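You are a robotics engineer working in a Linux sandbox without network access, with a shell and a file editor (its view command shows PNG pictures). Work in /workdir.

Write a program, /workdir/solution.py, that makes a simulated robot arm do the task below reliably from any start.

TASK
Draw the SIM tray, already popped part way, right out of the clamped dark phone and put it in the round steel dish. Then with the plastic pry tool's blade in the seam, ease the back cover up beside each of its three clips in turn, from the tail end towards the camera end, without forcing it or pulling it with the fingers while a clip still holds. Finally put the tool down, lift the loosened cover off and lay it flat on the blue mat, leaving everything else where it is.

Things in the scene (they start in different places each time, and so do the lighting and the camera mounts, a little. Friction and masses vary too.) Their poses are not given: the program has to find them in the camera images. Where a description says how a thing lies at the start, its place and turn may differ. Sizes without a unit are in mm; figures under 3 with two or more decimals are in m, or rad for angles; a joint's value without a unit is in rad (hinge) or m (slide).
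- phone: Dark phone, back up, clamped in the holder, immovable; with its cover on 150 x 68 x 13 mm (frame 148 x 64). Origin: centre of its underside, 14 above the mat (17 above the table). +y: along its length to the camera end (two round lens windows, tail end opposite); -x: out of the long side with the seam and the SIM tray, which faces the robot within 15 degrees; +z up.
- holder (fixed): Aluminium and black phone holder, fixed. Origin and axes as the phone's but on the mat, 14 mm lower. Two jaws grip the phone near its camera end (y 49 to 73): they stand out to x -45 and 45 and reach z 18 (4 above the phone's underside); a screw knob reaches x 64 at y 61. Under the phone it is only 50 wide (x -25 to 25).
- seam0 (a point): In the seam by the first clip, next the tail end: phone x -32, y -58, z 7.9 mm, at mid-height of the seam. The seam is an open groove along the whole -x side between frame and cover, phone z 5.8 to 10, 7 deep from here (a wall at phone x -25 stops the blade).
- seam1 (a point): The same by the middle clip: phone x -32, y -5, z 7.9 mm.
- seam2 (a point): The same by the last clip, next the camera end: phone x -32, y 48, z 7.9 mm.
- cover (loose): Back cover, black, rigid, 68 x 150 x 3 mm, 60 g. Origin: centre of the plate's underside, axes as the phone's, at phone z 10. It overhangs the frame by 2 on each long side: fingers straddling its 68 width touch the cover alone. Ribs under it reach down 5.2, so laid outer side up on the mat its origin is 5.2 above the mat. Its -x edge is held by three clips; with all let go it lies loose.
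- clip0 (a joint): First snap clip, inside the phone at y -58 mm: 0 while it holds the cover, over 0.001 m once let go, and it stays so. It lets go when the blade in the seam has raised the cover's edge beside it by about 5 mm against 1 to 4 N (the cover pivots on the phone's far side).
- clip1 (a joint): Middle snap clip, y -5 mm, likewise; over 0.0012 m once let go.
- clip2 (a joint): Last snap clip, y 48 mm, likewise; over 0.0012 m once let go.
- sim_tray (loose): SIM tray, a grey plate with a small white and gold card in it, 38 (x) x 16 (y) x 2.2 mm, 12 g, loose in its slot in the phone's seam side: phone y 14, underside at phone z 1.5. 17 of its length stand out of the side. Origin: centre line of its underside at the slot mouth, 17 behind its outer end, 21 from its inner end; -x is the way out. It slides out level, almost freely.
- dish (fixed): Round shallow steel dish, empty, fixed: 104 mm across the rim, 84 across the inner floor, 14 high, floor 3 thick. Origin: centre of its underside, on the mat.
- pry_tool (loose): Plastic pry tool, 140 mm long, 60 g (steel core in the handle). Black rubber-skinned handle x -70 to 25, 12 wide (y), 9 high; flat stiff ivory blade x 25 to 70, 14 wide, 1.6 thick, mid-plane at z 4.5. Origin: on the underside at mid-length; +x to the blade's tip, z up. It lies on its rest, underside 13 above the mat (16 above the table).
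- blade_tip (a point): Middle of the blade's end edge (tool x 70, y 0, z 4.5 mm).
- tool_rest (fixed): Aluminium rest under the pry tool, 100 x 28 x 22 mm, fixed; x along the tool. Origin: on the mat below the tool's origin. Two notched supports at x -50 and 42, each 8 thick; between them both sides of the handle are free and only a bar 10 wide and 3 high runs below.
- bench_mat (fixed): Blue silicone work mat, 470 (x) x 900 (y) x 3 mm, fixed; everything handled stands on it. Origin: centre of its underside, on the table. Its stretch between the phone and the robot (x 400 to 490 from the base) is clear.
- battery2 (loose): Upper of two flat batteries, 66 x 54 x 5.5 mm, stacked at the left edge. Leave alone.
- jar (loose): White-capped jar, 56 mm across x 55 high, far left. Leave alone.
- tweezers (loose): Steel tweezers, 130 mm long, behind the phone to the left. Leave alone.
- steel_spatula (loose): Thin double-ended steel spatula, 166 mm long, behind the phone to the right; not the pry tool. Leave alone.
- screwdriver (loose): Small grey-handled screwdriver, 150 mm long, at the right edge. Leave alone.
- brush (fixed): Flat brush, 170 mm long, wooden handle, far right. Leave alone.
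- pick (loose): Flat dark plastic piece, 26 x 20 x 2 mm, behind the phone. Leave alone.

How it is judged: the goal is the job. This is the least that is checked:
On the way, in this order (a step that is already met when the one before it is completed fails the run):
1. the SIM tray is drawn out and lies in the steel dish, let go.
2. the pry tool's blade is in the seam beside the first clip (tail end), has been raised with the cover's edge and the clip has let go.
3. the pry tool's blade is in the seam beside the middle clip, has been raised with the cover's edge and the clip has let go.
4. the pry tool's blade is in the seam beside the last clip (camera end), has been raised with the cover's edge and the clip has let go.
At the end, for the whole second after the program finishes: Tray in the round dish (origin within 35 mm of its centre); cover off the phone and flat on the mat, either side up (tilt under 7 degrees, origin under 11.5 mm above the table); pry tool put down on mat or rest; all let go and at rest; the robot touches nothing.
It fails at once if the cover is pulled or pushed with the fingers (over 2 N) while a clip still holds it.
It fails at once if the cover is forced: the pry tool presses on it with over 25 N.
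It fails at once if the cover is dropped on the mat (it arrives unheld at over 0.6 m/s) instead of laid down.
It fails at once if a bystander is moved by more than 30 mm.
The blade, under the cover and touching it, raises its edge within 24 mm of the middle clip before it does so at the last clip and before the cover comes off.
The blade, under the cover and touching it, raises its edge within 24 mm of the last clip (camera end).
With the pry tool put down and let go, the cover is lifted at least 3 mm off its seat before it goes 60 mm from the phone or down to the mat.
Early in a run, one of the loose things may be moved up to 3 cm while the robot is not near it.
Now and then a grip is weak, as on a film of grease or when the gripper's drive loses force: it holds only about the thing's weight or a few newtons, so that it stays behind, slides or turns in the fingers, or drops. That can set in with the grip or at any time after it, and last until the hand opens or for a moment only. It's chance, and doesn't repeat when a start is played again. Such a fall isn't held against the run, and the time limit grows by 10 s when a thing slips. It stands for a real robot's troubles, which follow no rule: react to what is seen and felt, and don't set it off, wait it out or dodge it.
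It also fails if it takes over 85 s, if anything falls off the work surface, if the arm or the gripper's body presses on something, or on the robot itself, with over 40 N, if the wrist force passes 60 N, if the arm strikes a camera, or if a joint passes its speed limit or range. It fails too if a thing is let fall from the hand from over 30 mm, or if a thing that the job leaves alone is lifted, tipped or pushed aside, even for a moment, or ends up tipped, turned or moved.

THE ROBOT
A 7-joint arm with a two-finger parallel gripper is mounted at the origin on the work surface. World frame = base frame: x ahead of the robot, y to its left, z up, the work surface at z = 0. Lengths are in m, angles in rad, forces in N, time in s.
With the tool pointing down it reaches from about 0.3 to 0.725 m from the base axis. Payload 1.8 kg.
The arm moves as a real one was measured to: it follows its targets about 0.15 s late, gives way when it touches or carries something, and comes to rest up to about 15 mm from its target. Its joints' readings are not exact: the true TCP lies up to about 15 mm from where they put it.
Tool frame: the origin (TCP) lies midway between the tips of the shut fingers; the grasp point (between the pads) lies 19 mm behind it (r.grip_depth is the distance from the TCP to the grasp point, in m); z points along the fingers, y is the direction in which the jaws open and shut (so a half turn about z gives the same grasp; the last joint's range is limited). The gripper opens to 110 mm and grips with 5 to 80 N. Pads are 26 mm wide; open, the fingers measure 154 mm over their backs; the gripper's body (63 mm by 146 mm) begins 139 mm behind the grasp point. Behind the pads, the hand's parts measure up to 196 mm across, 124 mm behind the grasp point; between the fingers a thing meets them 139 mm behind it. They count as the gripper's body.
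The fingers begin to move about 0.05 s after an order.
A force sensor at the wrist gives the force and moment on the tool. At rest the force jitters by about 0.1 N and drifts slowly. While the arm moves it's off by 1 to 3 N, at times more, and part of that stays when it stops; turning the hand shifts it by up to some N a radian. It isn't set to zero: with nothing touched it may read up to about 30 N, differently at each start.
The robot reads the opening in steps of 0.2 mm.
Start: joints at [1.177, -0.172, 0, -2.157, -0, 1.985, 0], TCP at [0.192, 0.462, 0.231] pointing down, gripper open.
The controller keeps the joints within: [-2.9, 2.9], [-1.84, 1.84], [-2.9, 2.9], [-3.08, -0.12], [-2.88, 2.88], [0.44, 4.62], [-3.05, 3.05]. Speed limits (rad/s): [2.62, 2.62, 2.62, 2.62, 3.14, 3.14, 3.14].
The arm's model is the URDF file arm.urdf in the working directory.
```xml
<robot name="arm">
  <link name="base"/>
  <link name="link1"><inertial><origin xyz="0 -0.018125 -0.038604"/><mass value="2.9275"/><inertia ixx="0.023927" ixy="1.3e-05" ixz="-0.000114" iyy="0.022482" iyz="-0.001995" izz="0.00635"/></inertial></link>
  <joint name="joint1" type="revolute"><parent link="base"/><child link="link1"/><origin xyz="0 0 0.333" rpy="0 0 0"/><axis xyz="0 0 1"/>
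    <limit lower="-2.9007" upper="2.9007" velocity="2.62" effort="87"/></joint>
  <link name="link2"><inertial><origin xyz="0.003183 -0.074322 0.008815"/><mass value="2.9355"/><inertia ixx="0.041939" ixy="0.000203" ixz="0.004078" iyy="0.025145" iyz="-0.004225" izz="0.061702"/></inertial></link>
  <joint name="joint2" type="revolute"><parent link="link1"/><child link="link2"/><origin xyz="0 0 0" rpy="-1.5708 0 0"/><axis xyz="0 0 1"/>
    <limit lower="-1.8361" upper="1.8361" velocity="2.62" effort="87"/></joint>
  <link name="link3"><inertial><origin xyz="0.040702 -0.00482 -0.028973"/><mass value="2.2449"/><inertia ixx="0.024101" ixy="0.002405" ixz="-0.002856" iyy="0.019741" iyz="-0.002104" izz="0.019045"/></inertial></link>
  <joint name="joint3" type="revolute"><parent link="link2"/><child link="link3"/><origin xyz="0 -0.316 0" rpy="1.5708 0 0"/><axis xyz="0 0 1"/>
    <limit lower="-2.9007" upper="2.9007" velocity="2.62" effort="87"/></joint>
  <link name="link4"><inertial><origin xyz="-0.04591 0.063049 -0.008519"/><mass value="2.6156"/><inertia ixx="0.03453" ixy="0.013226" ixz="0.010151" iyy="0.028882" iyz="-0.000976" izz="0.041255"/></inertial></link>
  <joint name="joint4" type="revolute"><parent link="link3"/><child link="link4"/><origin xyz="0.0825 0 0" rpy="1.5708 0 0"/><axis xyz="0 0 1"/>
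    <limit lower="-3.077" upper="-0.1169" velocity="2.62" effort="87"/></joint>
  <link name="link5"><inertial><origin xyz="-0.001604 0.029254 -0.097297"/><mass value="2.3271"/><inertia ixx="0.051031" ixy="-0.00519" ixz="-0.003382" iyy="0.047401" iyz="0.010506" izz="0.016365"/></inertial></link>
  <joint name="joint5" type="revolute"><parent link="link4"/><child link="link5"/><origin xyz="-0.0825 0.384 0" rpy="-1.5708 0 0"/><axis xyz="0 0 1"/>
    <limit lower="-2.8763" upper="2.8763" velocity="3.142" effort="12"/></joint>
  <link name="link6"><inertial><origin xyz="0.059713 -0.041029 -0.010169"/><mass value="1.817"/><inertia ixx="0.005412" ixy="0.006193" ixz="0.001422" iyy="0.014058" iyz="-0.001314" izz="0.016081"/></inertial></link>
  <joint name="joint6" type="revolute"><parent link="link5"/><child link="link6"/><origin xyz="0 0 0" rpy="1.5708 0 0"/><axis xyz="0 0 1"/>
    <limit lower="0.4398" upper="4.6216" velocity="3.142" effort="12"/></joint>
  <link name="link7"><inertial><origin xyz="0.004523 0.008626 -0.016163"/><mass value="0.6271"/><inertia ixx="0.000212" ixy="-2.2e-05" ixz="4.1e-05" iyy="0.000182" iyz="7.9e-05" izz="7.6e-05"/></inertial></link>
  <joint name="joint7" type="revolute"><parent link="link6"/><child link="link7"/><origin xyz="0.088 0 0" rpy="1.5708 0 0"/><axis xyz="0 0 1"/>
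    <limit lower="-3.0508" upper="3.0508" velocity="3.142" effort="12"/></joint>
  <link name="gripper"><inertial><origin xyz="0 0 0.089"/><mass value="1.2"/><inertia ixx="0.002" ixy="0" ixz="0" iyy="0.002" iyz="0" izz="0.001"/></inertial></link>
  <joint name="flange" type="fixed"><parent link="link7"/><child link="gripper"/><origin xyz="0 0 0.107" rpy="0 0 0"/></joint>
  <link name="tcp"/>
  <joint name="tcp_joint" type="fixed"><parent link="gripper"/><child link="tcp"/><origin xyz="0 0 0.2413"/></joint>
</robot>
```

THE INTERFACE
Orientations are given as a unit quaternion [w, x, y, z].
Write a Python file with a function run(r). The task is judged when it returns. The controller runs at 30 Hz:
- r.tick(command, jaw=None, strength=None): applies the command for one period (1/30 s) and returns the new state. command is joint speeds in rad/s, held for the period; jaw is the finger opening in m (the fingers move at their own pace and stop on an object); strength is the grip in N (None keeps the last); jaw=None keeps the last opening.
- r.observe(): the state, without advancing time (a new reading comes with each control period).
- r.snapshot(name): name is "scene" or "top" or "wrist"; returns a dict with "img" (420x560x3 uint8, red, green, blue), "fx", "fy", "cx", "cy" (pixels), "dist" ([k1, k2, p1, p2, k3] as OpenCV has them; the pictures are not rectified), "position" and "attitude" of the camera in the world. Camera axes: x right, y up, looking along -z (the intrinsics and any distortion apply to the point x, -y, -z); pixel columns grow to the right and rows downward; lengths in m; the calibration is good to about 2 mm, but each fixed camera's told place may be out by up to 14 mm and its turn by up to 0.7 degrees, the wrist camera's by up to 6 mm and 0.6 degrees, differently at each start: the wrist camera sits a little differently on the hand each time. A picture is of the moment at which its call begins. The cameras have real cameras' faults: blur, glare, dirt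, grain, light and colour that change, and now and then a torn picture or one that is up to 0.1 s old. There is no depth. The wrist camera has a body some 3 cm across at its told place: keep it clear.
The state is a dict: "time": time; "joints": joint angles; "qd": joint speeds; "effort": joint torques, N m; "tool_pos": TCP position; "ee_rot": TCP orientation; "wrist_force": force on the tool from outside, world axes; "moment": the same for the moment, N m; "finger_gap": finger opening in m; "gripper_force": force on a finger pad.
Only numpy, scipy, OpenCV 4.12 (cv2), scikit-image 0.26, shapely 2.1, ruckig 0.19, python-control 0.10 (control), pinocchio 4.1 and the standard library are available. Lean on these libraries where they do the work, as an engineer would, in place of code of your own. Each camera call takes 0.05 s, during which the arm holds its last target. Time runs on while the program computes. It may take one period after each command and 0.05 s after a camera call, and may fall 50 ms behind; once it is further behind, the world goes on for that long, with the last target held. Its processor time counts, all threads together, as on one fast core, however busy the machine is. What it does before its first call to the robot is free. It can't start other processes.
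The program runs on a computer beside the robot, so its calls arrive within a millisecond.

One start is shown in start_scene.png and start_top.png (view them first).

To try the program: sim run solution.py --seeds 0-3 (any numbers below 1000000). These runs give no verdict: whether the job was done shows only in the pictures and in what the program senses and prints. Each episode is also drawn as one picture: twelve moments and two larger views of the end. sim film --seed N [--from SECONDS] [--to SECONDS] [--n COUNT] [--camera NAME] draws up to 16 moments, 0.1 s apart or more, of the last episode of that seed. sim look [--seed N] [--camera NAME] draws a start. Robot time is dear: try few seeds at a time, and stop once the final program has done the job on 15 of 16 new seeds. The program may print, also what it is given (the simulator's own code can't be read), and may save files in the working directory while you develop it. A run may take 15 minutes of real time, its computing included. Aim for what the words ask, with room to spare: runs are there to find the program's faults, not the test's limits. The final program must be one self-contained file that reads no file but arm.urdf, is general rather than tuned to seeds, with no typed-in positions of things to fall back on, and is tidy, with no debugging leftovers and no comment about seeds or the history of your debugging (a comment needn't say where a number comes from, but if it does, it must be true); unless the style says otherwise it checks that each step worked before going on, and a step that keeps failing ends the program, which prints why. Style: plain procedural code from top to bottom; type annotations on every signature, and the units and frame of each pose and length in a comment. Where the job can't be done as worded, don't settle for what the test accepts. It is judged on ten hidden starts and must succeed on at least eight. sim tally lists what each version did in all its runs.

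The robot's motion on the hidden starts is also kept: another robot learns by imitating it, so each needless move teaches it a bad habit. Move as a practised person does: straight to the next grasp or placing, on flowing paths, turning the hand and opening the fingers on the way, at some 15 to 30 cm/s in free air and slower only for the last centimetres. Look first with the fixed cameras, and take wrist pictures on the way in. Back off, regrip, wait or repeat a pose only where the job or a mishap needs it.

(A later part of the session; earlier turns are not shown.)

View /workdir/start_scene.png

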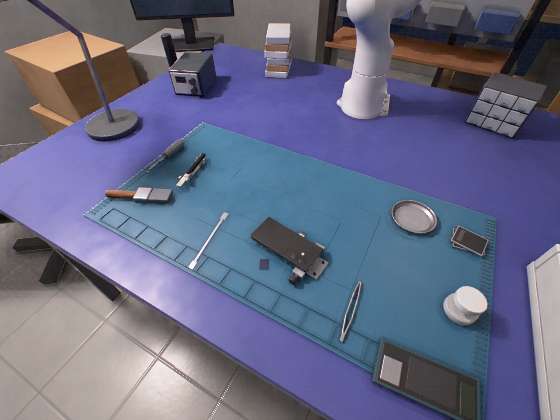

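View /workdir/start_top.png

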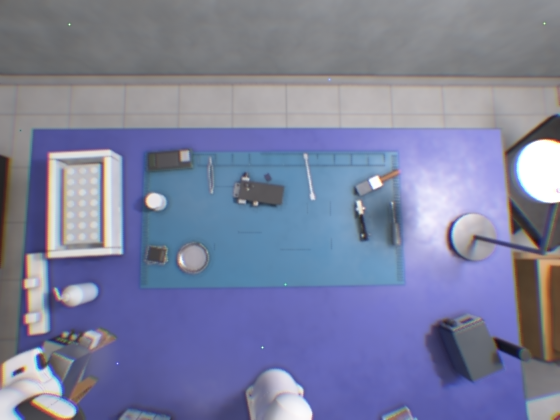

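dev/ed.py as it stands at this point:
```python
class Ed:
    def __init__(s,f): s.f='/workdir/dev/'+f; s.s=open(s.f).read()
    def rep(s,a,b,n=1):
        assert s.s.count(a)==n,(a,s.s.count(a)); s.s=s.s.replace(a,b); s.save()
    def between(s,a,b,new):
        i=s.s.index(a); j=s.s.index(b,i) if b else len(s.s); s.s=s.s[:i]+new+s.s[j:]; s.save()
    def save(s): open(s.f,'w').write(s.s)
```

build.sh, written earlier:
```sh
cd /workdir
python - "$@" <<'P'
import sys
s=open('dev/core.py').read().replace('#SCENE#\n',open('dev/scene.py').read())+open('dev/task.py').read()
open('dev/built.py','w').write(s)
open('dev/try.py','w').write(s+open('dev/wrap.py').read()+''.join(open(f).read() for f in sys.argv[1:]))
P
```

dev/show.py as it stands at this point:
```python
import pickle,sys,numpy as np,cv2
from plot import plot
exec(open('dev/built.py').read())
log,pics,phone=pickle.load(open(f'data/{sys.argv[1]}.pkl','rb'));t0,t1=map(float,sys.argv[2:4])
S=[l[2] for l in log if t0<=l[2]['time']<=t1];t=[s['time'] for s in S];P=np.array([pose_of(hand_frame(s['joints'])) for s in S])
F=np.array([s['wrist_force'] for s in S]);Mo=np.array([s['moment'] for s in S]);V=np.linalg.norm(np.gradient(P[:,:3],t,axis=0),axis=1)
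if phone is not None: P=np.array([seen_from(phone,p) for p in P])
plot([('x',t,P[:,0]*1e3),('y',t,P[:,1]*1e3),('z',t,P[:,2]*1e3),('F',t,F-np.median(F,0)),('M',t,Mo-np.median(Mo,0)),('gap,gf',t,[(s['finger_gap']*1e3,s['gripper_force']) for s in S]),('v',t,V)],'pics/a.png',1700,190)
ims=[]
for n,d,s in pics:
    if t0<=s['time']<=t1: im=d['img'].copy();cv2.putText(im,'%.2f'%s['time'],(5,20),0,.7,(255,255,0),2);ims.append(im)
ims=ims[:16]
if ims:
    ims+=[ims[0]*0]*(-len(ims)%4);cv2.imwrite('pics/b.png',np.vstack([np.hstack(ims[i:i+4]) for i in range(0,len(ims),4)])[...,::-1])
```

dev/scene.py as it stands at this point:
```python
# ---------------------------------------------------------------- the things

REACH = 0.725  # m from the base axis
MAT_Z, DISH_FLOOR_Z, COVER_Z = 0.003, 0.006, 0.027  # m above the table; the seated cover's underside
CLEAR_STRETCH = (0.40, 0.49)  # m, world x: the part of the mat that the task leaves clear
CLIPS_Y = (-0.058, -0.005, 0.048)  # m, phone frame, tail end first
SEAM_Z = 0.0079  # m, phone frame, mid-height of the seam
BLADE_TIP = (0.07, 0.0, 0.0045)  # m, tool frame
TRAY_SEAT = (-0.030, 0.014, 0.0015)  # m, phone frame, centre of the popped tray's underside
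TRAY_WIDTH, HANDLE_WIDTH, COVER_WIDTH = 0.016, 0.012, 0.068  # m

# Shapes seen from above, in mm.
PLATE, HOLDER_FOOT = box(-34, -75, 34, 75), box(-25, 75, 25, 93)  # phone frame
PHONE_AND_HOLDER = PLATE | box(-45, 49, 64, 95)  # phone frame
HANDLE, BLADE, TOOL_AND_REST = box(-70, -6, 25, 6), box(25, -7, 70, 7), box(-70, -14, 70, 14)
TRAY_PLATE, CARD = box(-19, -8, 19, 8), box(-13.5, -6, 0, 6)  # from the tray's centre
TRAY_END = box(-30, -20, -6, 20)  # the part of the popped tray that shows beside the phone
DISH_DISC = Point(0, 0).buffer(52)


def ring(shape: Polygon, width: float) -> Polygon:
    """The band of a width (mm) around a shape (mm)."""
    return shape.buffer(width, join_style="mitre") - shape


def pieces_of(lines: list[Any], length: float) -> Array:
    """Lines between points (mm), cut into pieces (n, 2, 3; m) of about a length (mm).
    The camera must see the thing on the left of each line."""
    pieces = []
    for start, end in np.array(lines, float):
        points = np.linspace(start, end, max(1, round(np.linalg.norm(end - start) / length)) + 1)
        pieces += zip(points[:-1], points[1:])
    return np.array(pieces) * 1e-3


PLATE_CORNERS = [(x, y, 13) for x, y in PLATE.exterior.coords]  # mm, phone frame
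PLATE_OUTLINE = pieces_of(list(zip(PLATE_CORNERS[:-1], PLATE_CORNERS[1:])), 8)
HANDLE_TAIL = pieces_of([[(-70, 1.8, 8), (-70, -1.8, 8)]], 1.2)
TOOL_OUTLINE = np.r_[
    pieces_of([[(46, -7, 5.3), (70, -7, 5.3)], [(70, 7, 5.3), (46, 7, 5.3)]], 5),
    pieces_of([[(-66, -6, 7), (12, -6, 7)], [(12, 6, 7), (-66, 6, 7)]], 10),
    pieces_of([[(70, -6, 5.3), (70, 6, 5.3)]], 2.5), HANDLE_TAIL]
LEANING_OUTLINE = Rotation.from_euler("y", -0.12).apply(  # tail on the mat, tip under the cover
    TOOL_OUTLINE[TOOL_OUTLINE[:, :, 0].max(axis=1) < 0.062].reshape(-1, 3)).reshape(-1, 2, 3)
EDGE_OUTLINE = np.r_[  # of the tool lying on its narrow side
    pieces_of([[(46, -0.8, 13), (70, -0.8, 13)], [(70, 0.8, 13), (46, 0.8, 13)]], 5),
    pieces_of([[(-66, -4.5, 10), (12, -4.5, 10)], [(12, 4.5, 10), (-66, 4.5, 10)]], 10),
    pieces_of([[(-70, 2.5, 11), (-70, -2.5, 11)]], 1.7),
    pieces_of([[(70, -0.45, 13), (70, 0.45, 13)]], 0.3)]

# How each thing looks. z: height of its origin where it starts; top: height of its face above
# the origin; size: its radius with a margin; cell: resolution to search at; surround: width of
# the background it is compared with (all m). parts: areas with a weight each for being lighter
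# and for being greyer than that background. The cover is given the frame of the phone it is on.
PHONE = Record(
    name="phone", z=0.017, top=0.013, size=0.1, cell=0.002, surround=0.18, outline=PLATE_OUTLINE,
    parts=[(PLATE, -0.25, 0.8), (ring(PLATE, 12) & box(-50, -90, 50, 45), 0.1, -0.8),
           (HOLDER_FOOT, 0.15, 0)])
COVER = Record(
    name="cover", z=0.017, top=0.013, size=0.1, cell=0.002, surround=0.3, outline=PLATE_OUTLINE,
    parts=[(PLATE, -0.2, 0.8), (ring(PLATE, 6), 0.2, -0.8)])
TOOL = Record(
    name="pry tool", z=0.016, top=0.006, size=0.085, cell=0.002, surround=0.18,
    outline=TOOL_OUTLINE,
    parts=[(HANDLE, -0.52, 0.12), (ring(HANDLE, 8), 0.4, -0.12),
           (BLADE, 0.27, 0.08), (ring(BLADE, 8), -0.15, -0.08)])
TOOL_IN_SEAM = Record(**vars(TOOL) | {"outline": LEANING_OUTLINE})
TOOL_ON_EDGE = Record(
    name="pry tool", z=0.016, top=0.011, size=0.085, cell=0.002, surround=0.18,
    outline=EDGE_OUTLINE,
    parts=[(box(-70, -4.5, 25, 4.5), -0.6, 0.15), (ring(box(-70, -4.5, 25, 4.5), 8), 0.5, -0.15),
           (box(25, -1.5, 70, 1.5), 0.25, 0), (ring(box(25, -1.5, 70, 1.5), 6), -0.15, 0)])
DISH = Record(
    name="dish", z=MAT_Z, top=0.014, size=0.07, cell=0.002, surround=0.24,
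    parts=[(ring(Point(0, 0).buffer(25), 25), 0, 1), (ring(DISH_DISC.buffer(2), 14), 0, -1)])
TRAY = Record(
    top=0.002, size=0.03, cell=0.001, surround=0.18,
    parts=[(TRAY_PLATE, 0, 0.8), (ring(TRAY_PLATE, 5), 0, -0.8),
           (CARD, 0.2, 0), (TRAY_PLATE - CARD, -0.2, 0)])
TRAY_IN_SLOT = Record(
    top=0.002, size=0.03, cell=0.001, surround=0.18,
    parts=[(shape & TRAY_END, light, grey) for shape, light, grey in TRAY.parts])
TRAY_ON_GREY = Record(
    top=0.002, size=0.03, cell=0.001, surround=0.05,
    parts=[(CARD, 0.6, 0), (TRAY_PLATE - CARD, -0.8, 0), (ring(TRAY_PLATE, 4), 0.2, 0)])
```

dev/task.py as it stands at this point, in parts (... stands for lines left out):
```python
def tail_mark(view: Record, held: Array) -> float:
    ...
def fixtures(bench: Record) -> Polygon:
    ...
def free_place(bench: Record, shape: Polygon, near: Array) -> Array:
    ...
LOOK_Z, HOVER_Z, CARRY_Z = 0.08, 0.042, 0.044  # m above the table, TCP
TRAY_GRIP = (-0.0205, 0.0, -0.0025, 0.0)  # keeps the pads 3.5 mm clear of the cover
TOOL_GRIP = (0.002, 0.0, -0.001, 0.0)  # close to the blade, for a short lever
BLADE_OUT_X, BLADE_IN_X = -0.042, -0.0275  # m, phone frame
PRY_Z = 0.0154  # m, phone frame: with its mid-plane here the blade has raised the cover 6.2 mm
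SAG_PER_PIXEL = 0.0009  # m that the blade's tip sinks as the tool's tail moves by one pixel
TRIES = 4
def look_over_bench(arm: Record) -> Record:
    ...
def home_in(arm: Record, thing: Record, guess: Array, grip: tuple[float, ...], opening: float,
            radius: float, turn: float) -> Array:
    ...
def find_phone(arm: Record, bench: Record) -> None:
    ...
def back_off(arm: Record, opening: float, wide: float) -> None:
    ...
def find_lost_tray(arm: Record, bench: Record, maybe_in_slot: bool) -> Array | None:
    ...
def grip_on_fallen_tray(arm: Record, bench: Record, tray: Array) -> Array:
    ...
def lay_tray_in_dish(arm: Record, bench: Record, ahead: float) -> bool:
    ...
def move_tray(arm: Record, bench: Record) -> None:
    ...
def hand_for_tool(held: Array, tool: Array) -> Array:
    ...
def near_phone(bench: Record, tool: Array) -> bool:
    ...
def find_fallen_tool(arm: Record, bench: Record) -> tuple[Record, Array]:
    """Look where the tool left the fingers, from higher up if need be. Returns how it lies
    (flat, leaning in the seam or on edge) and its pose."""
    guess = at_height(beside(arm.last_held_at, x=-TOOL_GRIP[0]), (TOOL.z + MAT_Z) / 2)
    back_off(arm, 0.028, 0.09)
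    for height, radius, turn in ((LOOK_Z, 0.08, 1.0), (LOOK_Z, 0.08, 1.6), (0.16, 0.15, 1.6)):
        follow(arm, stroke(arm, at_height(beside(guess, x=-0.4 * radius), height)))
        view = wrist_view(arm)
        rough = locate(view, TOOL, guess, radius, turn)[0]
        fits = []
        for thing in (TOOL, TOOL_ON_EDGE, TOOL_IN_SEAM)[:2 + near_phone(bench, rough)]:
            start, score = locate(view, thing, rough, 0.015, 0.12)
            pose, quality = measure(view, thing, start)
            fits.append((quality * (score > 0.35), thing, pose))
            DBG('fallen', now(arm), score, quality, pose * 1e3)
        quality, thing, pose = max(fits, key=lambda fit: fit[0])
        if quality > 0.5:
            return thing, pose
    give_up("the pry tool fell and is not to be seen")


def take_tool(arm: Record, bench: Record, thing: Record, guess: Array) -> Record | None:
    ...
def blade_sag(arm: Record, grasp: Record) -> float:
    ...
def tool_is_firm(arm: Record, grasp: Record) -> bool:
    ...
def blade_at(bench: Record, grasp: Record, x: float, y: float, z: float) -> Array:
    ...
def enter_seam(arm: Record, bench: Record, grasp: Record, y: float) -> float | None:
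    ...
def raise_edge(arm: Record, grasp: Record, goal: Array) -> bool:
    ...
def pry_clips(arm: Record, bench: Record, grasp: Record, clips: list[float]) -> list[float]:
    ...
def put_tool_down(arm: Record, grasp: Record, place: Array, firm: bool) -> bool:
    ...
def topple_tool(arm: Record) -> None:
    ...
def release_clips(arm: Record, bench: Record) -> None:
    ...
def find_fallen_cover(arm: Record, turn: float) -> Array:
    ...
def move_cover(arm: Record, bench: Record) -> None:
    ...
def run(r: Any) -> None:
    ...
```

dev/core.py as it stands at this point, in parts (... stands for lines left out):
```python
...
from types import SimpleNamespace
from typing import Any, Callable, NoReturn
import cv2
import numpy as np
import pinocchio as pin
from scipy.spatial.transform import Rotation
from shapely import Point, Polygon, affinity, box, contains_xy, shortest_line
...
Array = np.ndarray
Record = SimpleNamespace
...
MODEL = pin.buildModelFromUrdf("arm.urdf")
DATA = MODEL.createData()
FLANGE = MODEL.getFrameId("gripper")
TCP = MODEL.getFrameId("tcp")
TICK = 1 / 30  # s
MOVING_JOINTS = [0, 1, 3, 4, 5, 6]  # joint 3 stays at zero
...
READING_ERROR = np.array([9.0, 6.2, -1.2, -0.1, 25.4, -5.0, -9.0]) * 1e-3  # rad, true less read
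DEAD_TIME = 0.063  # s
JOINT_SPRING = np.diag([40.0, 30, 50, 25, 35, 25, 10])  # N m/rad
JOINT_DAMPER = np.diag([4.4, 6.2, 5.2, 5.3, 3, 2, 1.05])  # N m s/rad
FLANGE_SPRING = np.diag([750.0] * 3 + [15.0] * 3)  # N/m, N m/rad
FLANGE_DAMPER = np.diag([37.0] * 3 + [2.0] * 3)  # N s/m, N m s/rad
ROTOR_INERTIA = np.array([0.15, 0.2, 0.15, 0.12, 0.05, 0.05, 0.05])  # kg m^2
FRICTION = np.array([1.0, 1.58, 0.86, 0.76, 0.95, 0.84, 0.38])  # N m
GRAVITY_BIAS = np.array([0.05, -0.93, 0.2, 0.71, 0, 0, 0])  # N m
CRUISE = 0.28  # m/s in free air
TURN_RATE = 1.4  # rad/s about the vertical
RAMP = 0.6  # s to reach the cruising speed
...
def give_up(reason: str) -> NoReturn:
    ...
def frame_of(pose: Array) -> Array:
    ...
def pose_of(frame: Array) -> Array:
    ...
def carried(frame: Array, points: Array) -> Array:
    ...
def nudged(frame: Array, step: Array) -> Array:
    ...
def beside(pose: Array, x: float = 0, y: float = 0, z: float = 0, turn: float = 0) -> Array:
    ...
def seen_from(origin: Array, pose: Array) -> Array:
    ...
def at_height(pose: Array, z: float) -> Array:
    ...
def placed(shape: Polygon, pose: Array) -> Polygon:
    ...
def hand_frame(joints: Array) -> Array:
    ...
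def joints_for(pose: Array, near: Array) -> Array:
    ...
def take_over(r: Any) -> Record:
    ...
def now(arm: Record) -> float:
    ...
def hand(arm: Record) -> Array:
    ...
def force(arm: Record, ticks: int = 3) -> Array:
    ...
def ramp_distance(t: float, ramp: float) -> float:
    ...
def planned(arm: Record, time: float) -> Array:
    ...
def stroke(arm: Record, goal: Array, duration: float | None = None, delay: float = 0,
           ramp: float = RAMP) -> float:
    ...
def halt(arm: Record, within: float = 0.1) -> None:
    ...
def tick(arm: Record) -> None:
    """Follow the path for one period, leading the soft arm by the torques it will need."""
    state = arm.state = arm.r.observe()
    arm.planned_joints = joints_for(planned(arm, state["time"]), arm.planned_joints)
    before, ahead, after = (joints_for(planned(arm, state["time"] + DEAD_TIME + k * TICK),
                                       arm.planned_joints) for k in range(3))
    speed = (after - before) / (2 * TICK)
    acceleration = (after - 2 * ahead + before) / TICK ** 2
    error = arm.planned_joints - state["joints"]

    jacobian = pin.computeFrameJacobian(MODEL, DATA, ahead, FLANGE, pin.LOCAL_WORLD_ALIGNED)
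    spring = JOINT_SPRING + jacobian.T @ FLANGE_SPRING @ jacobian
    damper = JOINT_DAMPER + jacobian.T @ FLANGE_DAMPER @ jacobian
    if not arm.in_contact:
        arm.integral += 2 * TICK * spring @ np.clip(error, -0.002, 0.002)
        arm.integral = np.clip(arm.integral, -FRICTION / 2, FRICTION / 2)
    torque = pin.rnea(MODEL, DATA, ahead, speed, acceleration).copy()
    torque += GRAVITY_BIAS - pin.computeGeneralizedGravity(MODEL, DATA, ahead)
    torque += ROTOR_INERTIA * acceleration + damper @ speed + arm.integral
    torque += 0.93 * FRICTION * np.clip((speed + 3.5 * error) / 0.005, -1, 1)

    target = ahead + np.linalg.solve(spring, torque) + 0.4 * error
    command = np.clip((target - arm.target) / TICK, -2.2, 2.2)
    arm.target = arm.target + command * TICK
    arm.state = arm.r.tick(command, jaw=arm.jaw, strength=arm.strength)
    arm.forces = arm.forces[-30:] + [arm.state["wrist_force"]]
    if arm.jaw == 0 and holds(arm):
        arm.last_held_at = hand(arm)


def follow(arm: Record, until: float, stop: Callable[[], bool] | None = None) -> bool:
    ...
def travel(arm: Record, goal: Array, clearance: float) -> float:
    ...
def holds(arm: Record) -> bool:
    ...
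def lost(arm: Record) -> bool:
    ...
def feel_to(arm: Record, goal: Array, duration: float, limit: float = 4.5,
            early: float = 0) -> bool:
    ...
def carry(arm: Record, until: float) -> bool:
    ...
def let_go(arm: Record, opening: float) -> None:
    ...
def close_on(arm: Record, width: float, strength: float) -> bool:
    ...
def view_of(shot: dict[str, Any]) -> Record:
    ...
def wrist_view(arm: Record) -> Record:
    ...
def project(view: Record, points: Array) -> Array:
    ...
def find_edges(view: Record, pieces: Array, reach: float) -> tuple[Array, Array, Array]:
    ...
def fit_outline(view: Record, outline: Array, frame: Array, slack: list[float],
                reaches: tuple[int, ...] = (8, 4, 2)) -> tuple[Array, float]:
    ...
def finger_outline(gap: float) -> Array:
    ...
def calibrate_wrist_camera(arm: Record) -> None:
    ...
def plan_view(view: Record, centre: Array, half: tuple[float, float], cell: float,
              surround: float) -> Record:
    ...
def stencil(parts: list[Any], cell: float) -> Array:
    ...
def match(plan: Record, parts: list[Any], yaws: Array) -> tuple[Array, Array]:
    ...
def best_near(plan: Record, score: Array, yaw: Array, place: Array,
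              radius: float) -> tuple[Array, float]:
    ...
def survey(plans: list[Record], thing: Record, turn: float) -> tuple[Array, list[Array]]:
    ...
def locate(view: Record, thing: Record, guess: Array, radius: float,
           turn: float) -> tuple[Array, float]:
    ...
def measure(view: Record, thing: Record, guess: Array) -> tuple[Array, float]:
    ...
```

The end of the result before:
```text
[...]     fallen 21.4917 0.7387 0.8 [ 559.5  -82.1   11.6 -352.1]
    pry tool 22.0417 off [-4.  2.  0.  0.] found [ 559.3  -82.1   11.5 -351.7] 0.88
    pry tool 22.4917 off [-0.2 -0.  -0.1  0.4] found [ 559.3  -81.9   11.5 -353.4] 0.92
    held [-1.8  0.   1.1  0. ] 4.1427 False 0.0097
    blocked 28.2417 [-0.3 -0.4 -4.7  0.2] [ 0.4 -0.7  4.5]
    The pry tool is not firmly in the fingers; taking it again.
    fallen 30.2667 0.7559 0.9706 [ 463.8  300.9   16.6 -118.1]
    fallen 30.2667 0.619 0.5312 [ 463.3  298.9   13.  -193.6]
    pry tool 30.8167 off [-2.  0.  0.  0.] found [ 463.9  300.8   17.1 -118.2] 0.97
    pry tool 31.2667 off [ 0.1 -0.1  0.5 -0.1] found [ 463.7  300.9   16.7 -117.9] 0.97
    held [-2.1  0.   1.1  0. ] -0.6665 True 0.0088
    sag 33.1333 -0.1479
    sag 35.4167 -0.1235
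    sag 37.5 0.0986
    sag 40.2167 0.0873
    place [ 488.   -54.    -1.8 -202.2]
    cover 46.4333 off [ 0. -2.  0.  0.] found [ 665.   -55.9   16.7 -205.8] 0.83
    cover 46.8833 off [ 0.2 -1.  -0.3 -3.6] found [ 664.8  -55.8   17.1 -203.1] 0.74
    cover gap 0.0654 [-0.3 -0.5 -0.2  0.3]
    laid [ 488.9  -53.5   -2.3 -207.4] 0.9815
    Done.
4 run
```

```bash
cd /workdir; python dev/show.py r_19 29 37; sim film --seed 19 --from 30.6 --to 33.6 --n 16 --camera scene
```

View /workdir/pics/b.png

View /workdir/pics/a.png

```text
picture: /workdir/pics/part_3_19.png
```

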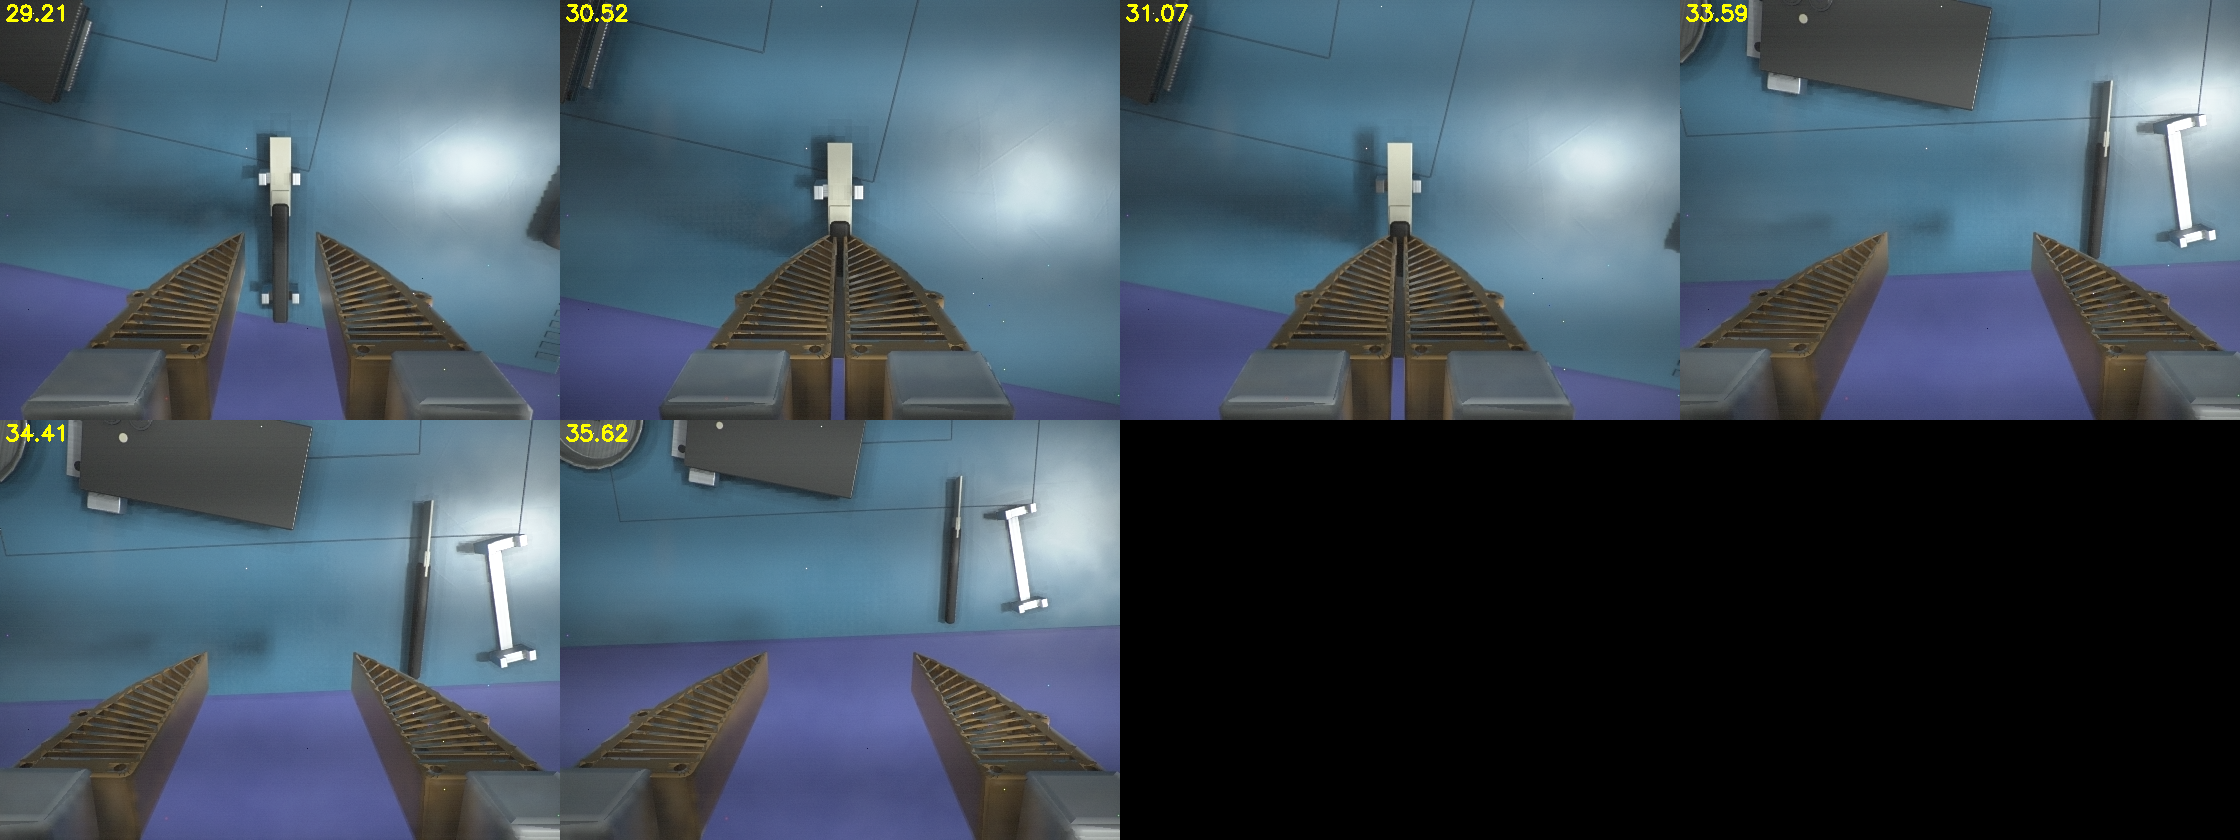

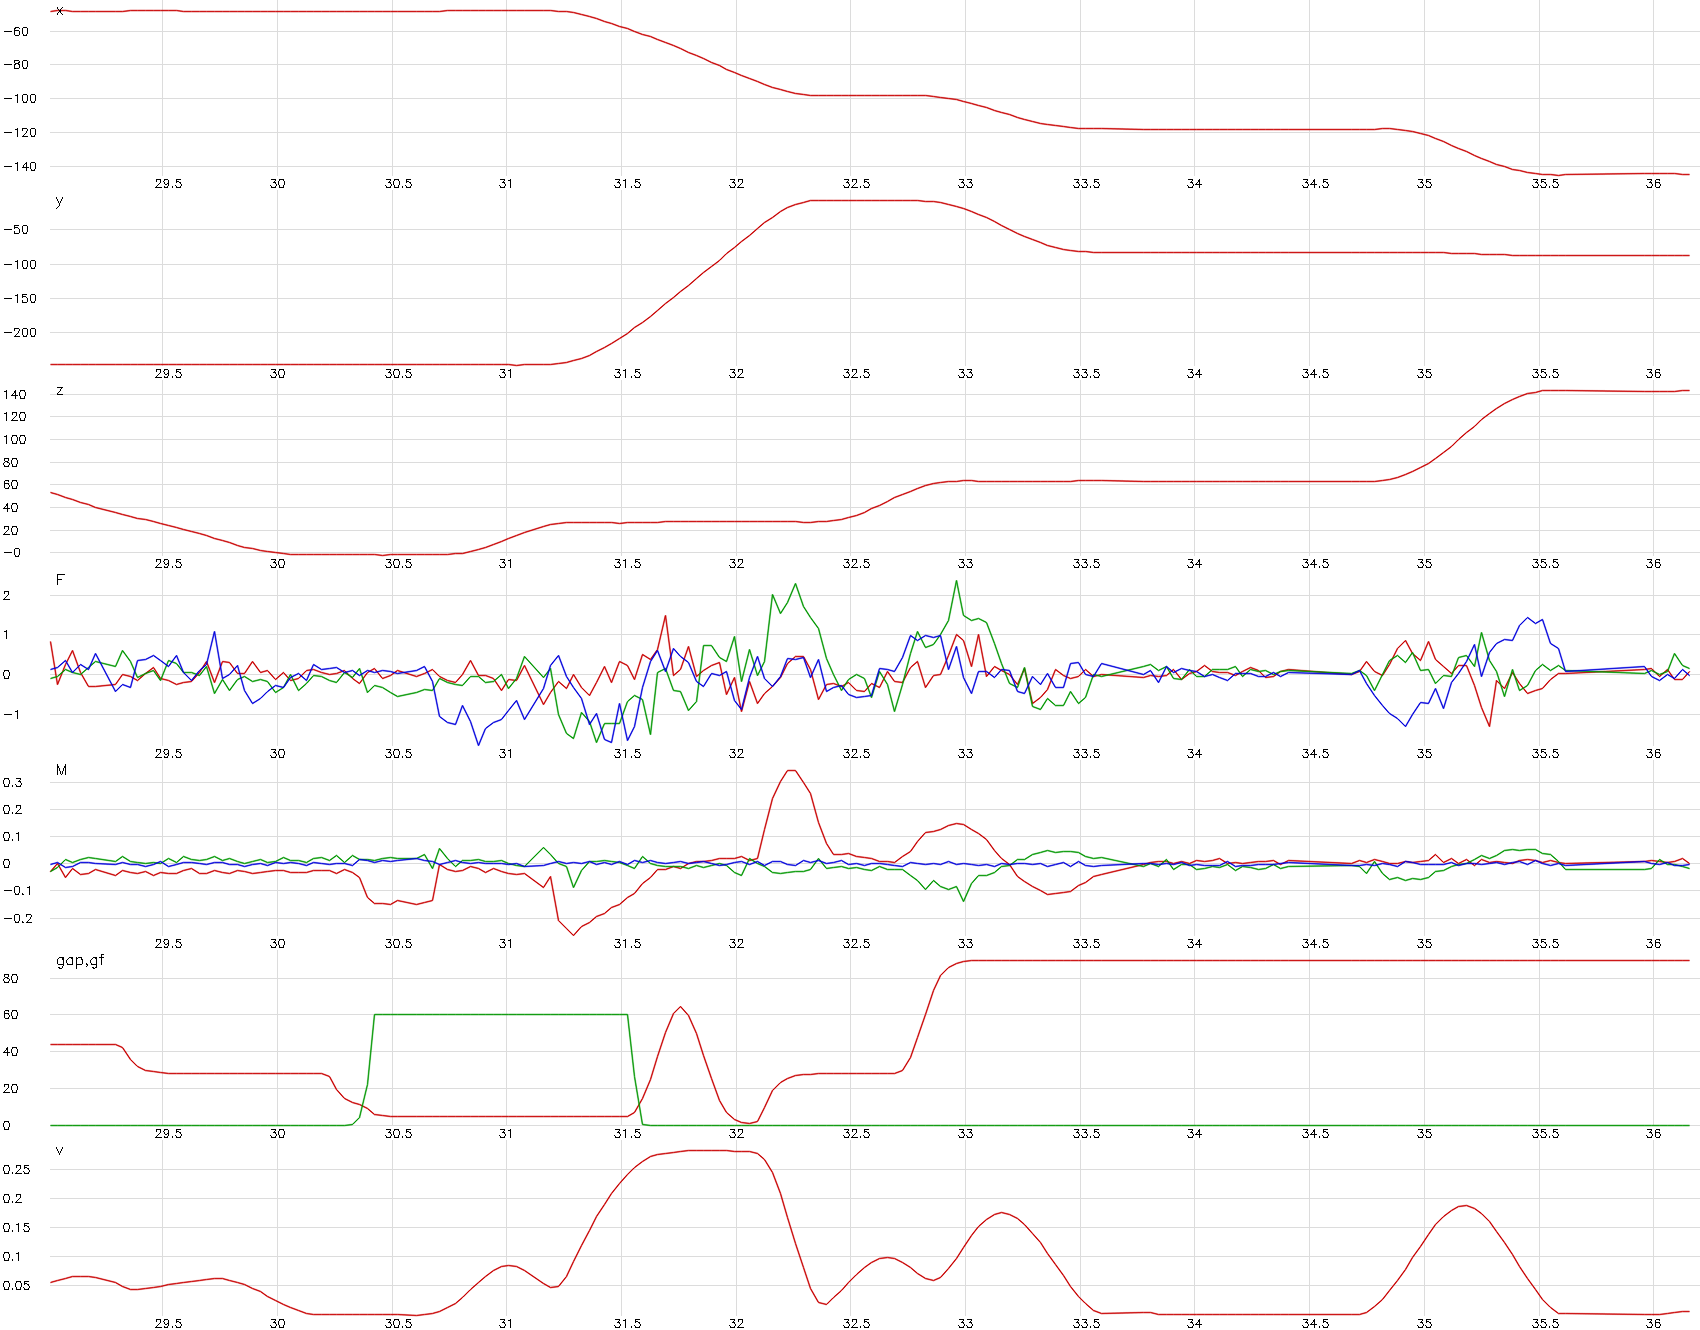

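```bash
cd /workdir; cat > dev/t19.py <<'E'
import pickle,numpy as np
exec(open('dev/built.py').read())
np.set_printoptions(precision=1,suppress=True)
log,pics,phone=pickle.load(open('data/r_19.pkl','rb'))
class R:
    def __init__(s,p): s.p=p
    def observe(s): return s.p[2]
    def snapshot(s,n): return s.p[1]
W=[p for p in pics if p[0]=='wrist']
arm=take_over(R(W[0])); calibrate_wrist_camera(arm)
for p in W:
    if 33<p[2]['time']:
        arm.r=R(p); v=wrist_view(arm); print(pose_of(v.hand)*1e3)
        g=np.array([0.425,-0.012,0.0095,-0.08])
        for th in (TOOL,TOOL_ON_EDGE):
          for rad in (0.15,0.2):
            st,sc=locate(v,th,g,rad,1.6); po,q=measure(v,th,st); print(round(p[2]['time'],2),rad,st*1e3,round(sc,2),po*1e3,round(q,2))
pl=plan_view(v,g,(0.25,0.25),0.002,0.18)
cv2.imwrite('pics/a.png',cv2.resize(np.hstack([pl.img[...,::-1],np.dstack([pl.light*127+127]*3),np.dstack([pl.grey*255]*3)]).astype(np.uint8),None,fx=2,fy=2))
E
python dev/t19.py
```

View /workdir/pics/a.png

```text
[391.5  -9.8  80.4 -41.5]
33.59 0.15 [ 425.  -122.     9.5 -138.8] 0.49 [ 423.6 -122.4   10.1 -131.2] 0.32
33.59 0.2 [ 425.  -122.     9.5 -138.8] 0.49 [ 423.6 -122.4   10.1 -131.2] 0.32
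33.59 0.15 [ 469.  -116.     9.5  -21.2] 0.5 [ 467.5 -117.1   13.3  -28.8] 0.41
33.59 0.2 [ 469.  -116.     9.5  -21.2] 0.5 [ 467.5 -117.1   13.3  -28.8] 0.41
[391.3  -9.7  79.9 -40.4]
34.41 0.15 [ 421.  -122.     9.5 -138.8] 0.48 [ 420.4 -121.5   13.  -124.4] 0.35
34.41 0.2 [ 421.  -122.     9.5 -138.8] 0.48 [ 420.4 -121.5   13.  -124.4] 0.35
34.41 0.15 [ 421.  -118.     9.5  -80. ] 0.49 [ 423.3 -115.6   18.1  -45.7] 0.75
34.41 0.2 [ 421.  -118.     9.5  -80. ] 0.49 [ 423.3 -115.6   18.1  -45.7] 0.75
[363.7  -8.5 160.8 -38.5]
35.62 0.15 [ 469.  -116.     9.5  -21.2] 0.43 [ 471.4 -118.    10.8  -35.7] 0.41
35.62 0.2 [ 469.  -116.     9.5  -21.2] 0.43 [ 471.4 -118.    10.8  -35.7] 0.41
35.62 0.15 [ 423.  -118.     9.5  -80. ] 0.46 [ 425.  -121.     4.3  -41.6] 0.75
35.62 0.2 [ 423.  -118.     9.5  -80. ] 0.46 [ 425.  -121.     4.3  -41.6] 0.75
```

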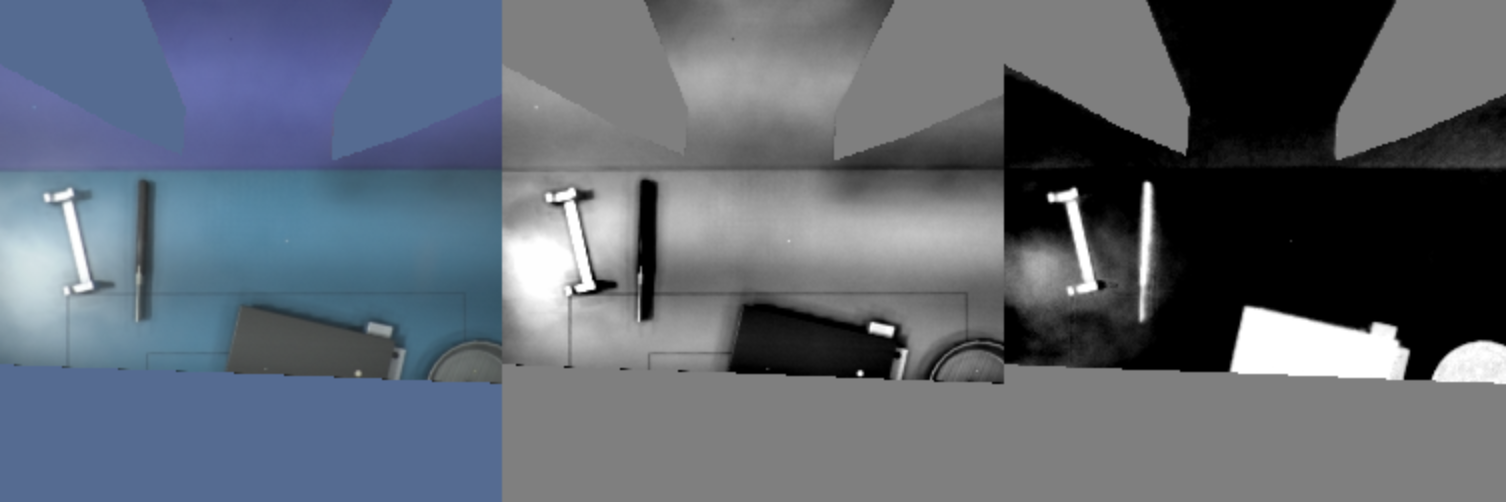

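```bash
cd /workdir/dev; python - <<'E'
from ed import Ed
s=Ed('scene.py')
s.rep('''    parts=[(box(-70, -4.5, 25, 4.5), -0.6, 0.15), (ring(box(-70, -4.5, 25, 4.5), 8), 0.5, -0.15),
           (box(25, -1.5, 70, 1.5), 0.25, 0), (ring(box(25, -1.5, 70, 1.5), 6), -0.15, 0)])''','''    parts=[(HANDLE_EDGE, -0.45, 0.2), (ring(HANDLE_EDGE, 8), 0.4, -0.2),
           (BLADE_EDGE, 0.05, 0.3), (ring(BLADE_EDGE, 8), -0.05, -0.3)])''')
s.rep('''TRAY_PLATE, CARD =''','''HANDLE_EDGE, BLADE_EDGE = box(-70, -4.5, 25, 4.5), box(25, -1.5, 70, 1.5)  # the tool on its side
TRAY_PLATE, CARD =''')
t=Ed('task.py')
t.between('    for height, radius, turn in ((LOOK_Z, 0.08, 1.0)','    give_up("the pry tool fell and is not','''    for height, radius, turn in ((LOOK_Z, 0.08, 1.0), (0.16, 0.17, 1.6)) * 2:
        follow(arm, stroke(arm, at_height(beside(guess, x=-0.4 * radius), height)))
        view = wrist_view(arm)
        fits = []
        for thing in (TOOL, TOOL_ON_EDGE):
            start, score = locate(view, thing, guess, radius, turn)
            leaning = [TOOL_IN_SEAM] if thing is TOOL and near_phone(bench, start) else []
            for way in [thing] + leaning:
                pose, quality = measure(view, way, start)
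                fits.append((quality * (score > 0.35), way, pose))
                DBG('fallen', now(arm), score, quality, pose * 1e3)
        quality, thing, pose = max(fits, key=lambda fit: fit[0])
        if quality > 0.55:
            return thing, pose
        if height > LOOK_Z and quality > 0:
            guess = at_height(pose, guess[2])
''')
c=Ed('core.py')
c.rep('''    if arm.jaw == 0 and holds(arm):
''','''    if arm.jaw == 0 and holds(arm) and arm.state["gripper_force"] > 0:
''')
E
cd ..; bash dev/build.sh; cat > dev/t19.py <<'E'
import pickle,numpy as np,sys,time
exec(open('dev/built.py').read())
np.set_printoptions(precision=1,suppress=True)
class R:
    def __init__(s,p): s.p=p
    def observe(s): return s.p[2]
    def snapshot(s,n): return s.p[1]
for f,t0,t1 in (('r_19',33,37),('r_19',28,28.3),('r_18',25.5,27),('r_18',34.6,35),('r_21',21.2,21.5),('r_15',13,20),('r_7',13,22),('r_9',13,22),('r_10',13,22)):
  log,pics,phone=pickle.load(open(f'data/{f}.pkl','rb'))[:3]
  W=[p for p in pics if p[0]=='wrist']
  arm=take_over(R(W[0])); calibrate_wrist_camera(arm)
  for p in W:
    if t0<p[2]['time']<t1 and p[2]['finger_gap']>0.04:
        arm.r=R(p); v=wrist_view(arm); g=at_height(beside(pose_of(v.hand),x=0.03),0.0095); o=''
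        t=time.time()
        for th in (TOOL,TOOL_ON_EDGE):
            st,sc=locate(v,th,g,0.17,1.6); po,q=measure(v,th,st); o+=f' | {sc:.2f} {po*1e3} {q:.2f}'
        print(f,round(p[2]['time'],2),o,round(time.time()-t,2))
E
python dev/t19.py; python - <<'E'
import pickle,numpy as np
log=pickle.load(open('/workdir/data/r_19.pkl','rb'))[0]
print([round(l[2]['gripper_force'],2) for l in log if 31.4<l[2]['time']<32.2])
E
```

```text
r_19 33.59  | 0.49 [ 428.3 -122.7   10.9 -129.4] 0.35 | 0.42 [ 423.2 -115.6   18.3  -45.3] 0.72 0.66
r_19 34.41  | 0.48 [ 422.7 -120.6   10.3 -172.5] 0.32 | 0.42 [ 423.6 -117.5   13.4  -44.6] 0.75 0.72
r_19 35.62  | 0.44 [ 467.7 -117.8   10.6    8.1] 0.24 | 0.48 [ 425.  -121.     4.3  -41.5] 0.75 0.7
r_19 28.11  | 0.76 [ 420.8 -187.    15.8  222.3] 1.00 | 0.50 [ 420.  -184.7   12.3  286.3] 0.50 0.73
r_18 25.62  | 0.32 [ 555.    -3.9    4.9 -100.8] 0.47 | 0.47 [ 553.5   -6.3   -0.8 -157.4] 0.75 0.73
r_18 26.34  | 0.38 [ 552.5   -4.2    0.8 -142.2] 0.62 | 0.52 [ 554.2   -6.1    1.6 -161.5] 0.94 0.7
r_18 26.79  | 0.28 [552.1  -3.7   0.9 -95.2] 0.50 | 0.39 [ 554.2   -6.    23.9 -159.8] 0.94 0.7
r_18 34.76  | 0.81 [ 492.7    4.9    3.  -155.9] 1.00 | 0.61 [ 492.1    2.6   -0.4 -224.1] 0.41 0.67
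r_21 21.26  | 0.74 [ 553.9  -79.4  -10.6 -347. ] 0.71 | 0.46 [ 556.5  -78.    -8.9 -278.4] 0.47 0.66
r_15 15.2  | 0.73 [485.8 106.1   3.5 406.2] 0.97 | 0.48 [485.6 105.7  -0.3 430.7] 0.44 0.63
r_15 15.89  | 0.76 [486.1 106.2   4.4 404.6] 1.00 | 0.51 [485.2 107.8   1.2 474.6] 0.50 0.6
r_15 16.34  | 0.77 [486.1 105.9   4.1 405.5] 1.00 | 0.54 [487.4 104.    1.9 342. ] 0.56 0.61
r_7 21.76  | 0.71 [ 495.7 -226.3   16.7 -251.8] 0.97 | 0.44 [ 495.5 -226.2   13.  -278.4] 0.47 0.62
r_9 17.64  | 0.73 [485.6 212.3  15.5  25.4] 0.62 | 0.48 [485.  215.6  11.5 104.2] 0.44 0.62
r_9 18.09  | 0.76 [485.6 212.6  15.6  28.3] 0.97 | 0.49 [485.5 215.4  12.8  95.2] 0.47 0.66
r_10 14.58  | 0.86 [461.5 308.1  15.7  11.2] 0.85 | 0.58 [461.2 311.2  12.3  89. ] 0.47 0.67
r_10 15.03  | 0.70 [460.9 308.2  10.2  13.9] 1.00 | 0.59 [461.  310.5   7.5  76. ] 0.53 0.65
r_10 15.45  | 0.66 [461.5 308.3  15.9  12.2] 1.00 | 0.56 [461.9 305.7  13.6 -60.1] 0.47 0.66
r_10 15.87  | 0.67 [461.3 308.3  15.6  12.7] 1.00 | 0.56 [461.5 305.8  12.9 -62.6] 0.50 0.67
[59.99, 59.99, 59.99, 59.99, 26.19, 0.01, 0.0, 0.0, 0.0, 0.0, 0.0, 0.0, 0.0, 0.0, 0.0, 0.0, 0.0, 0.0, 0.0, 0.0, 0.0, 0.0, 0.0, 0.0]
```

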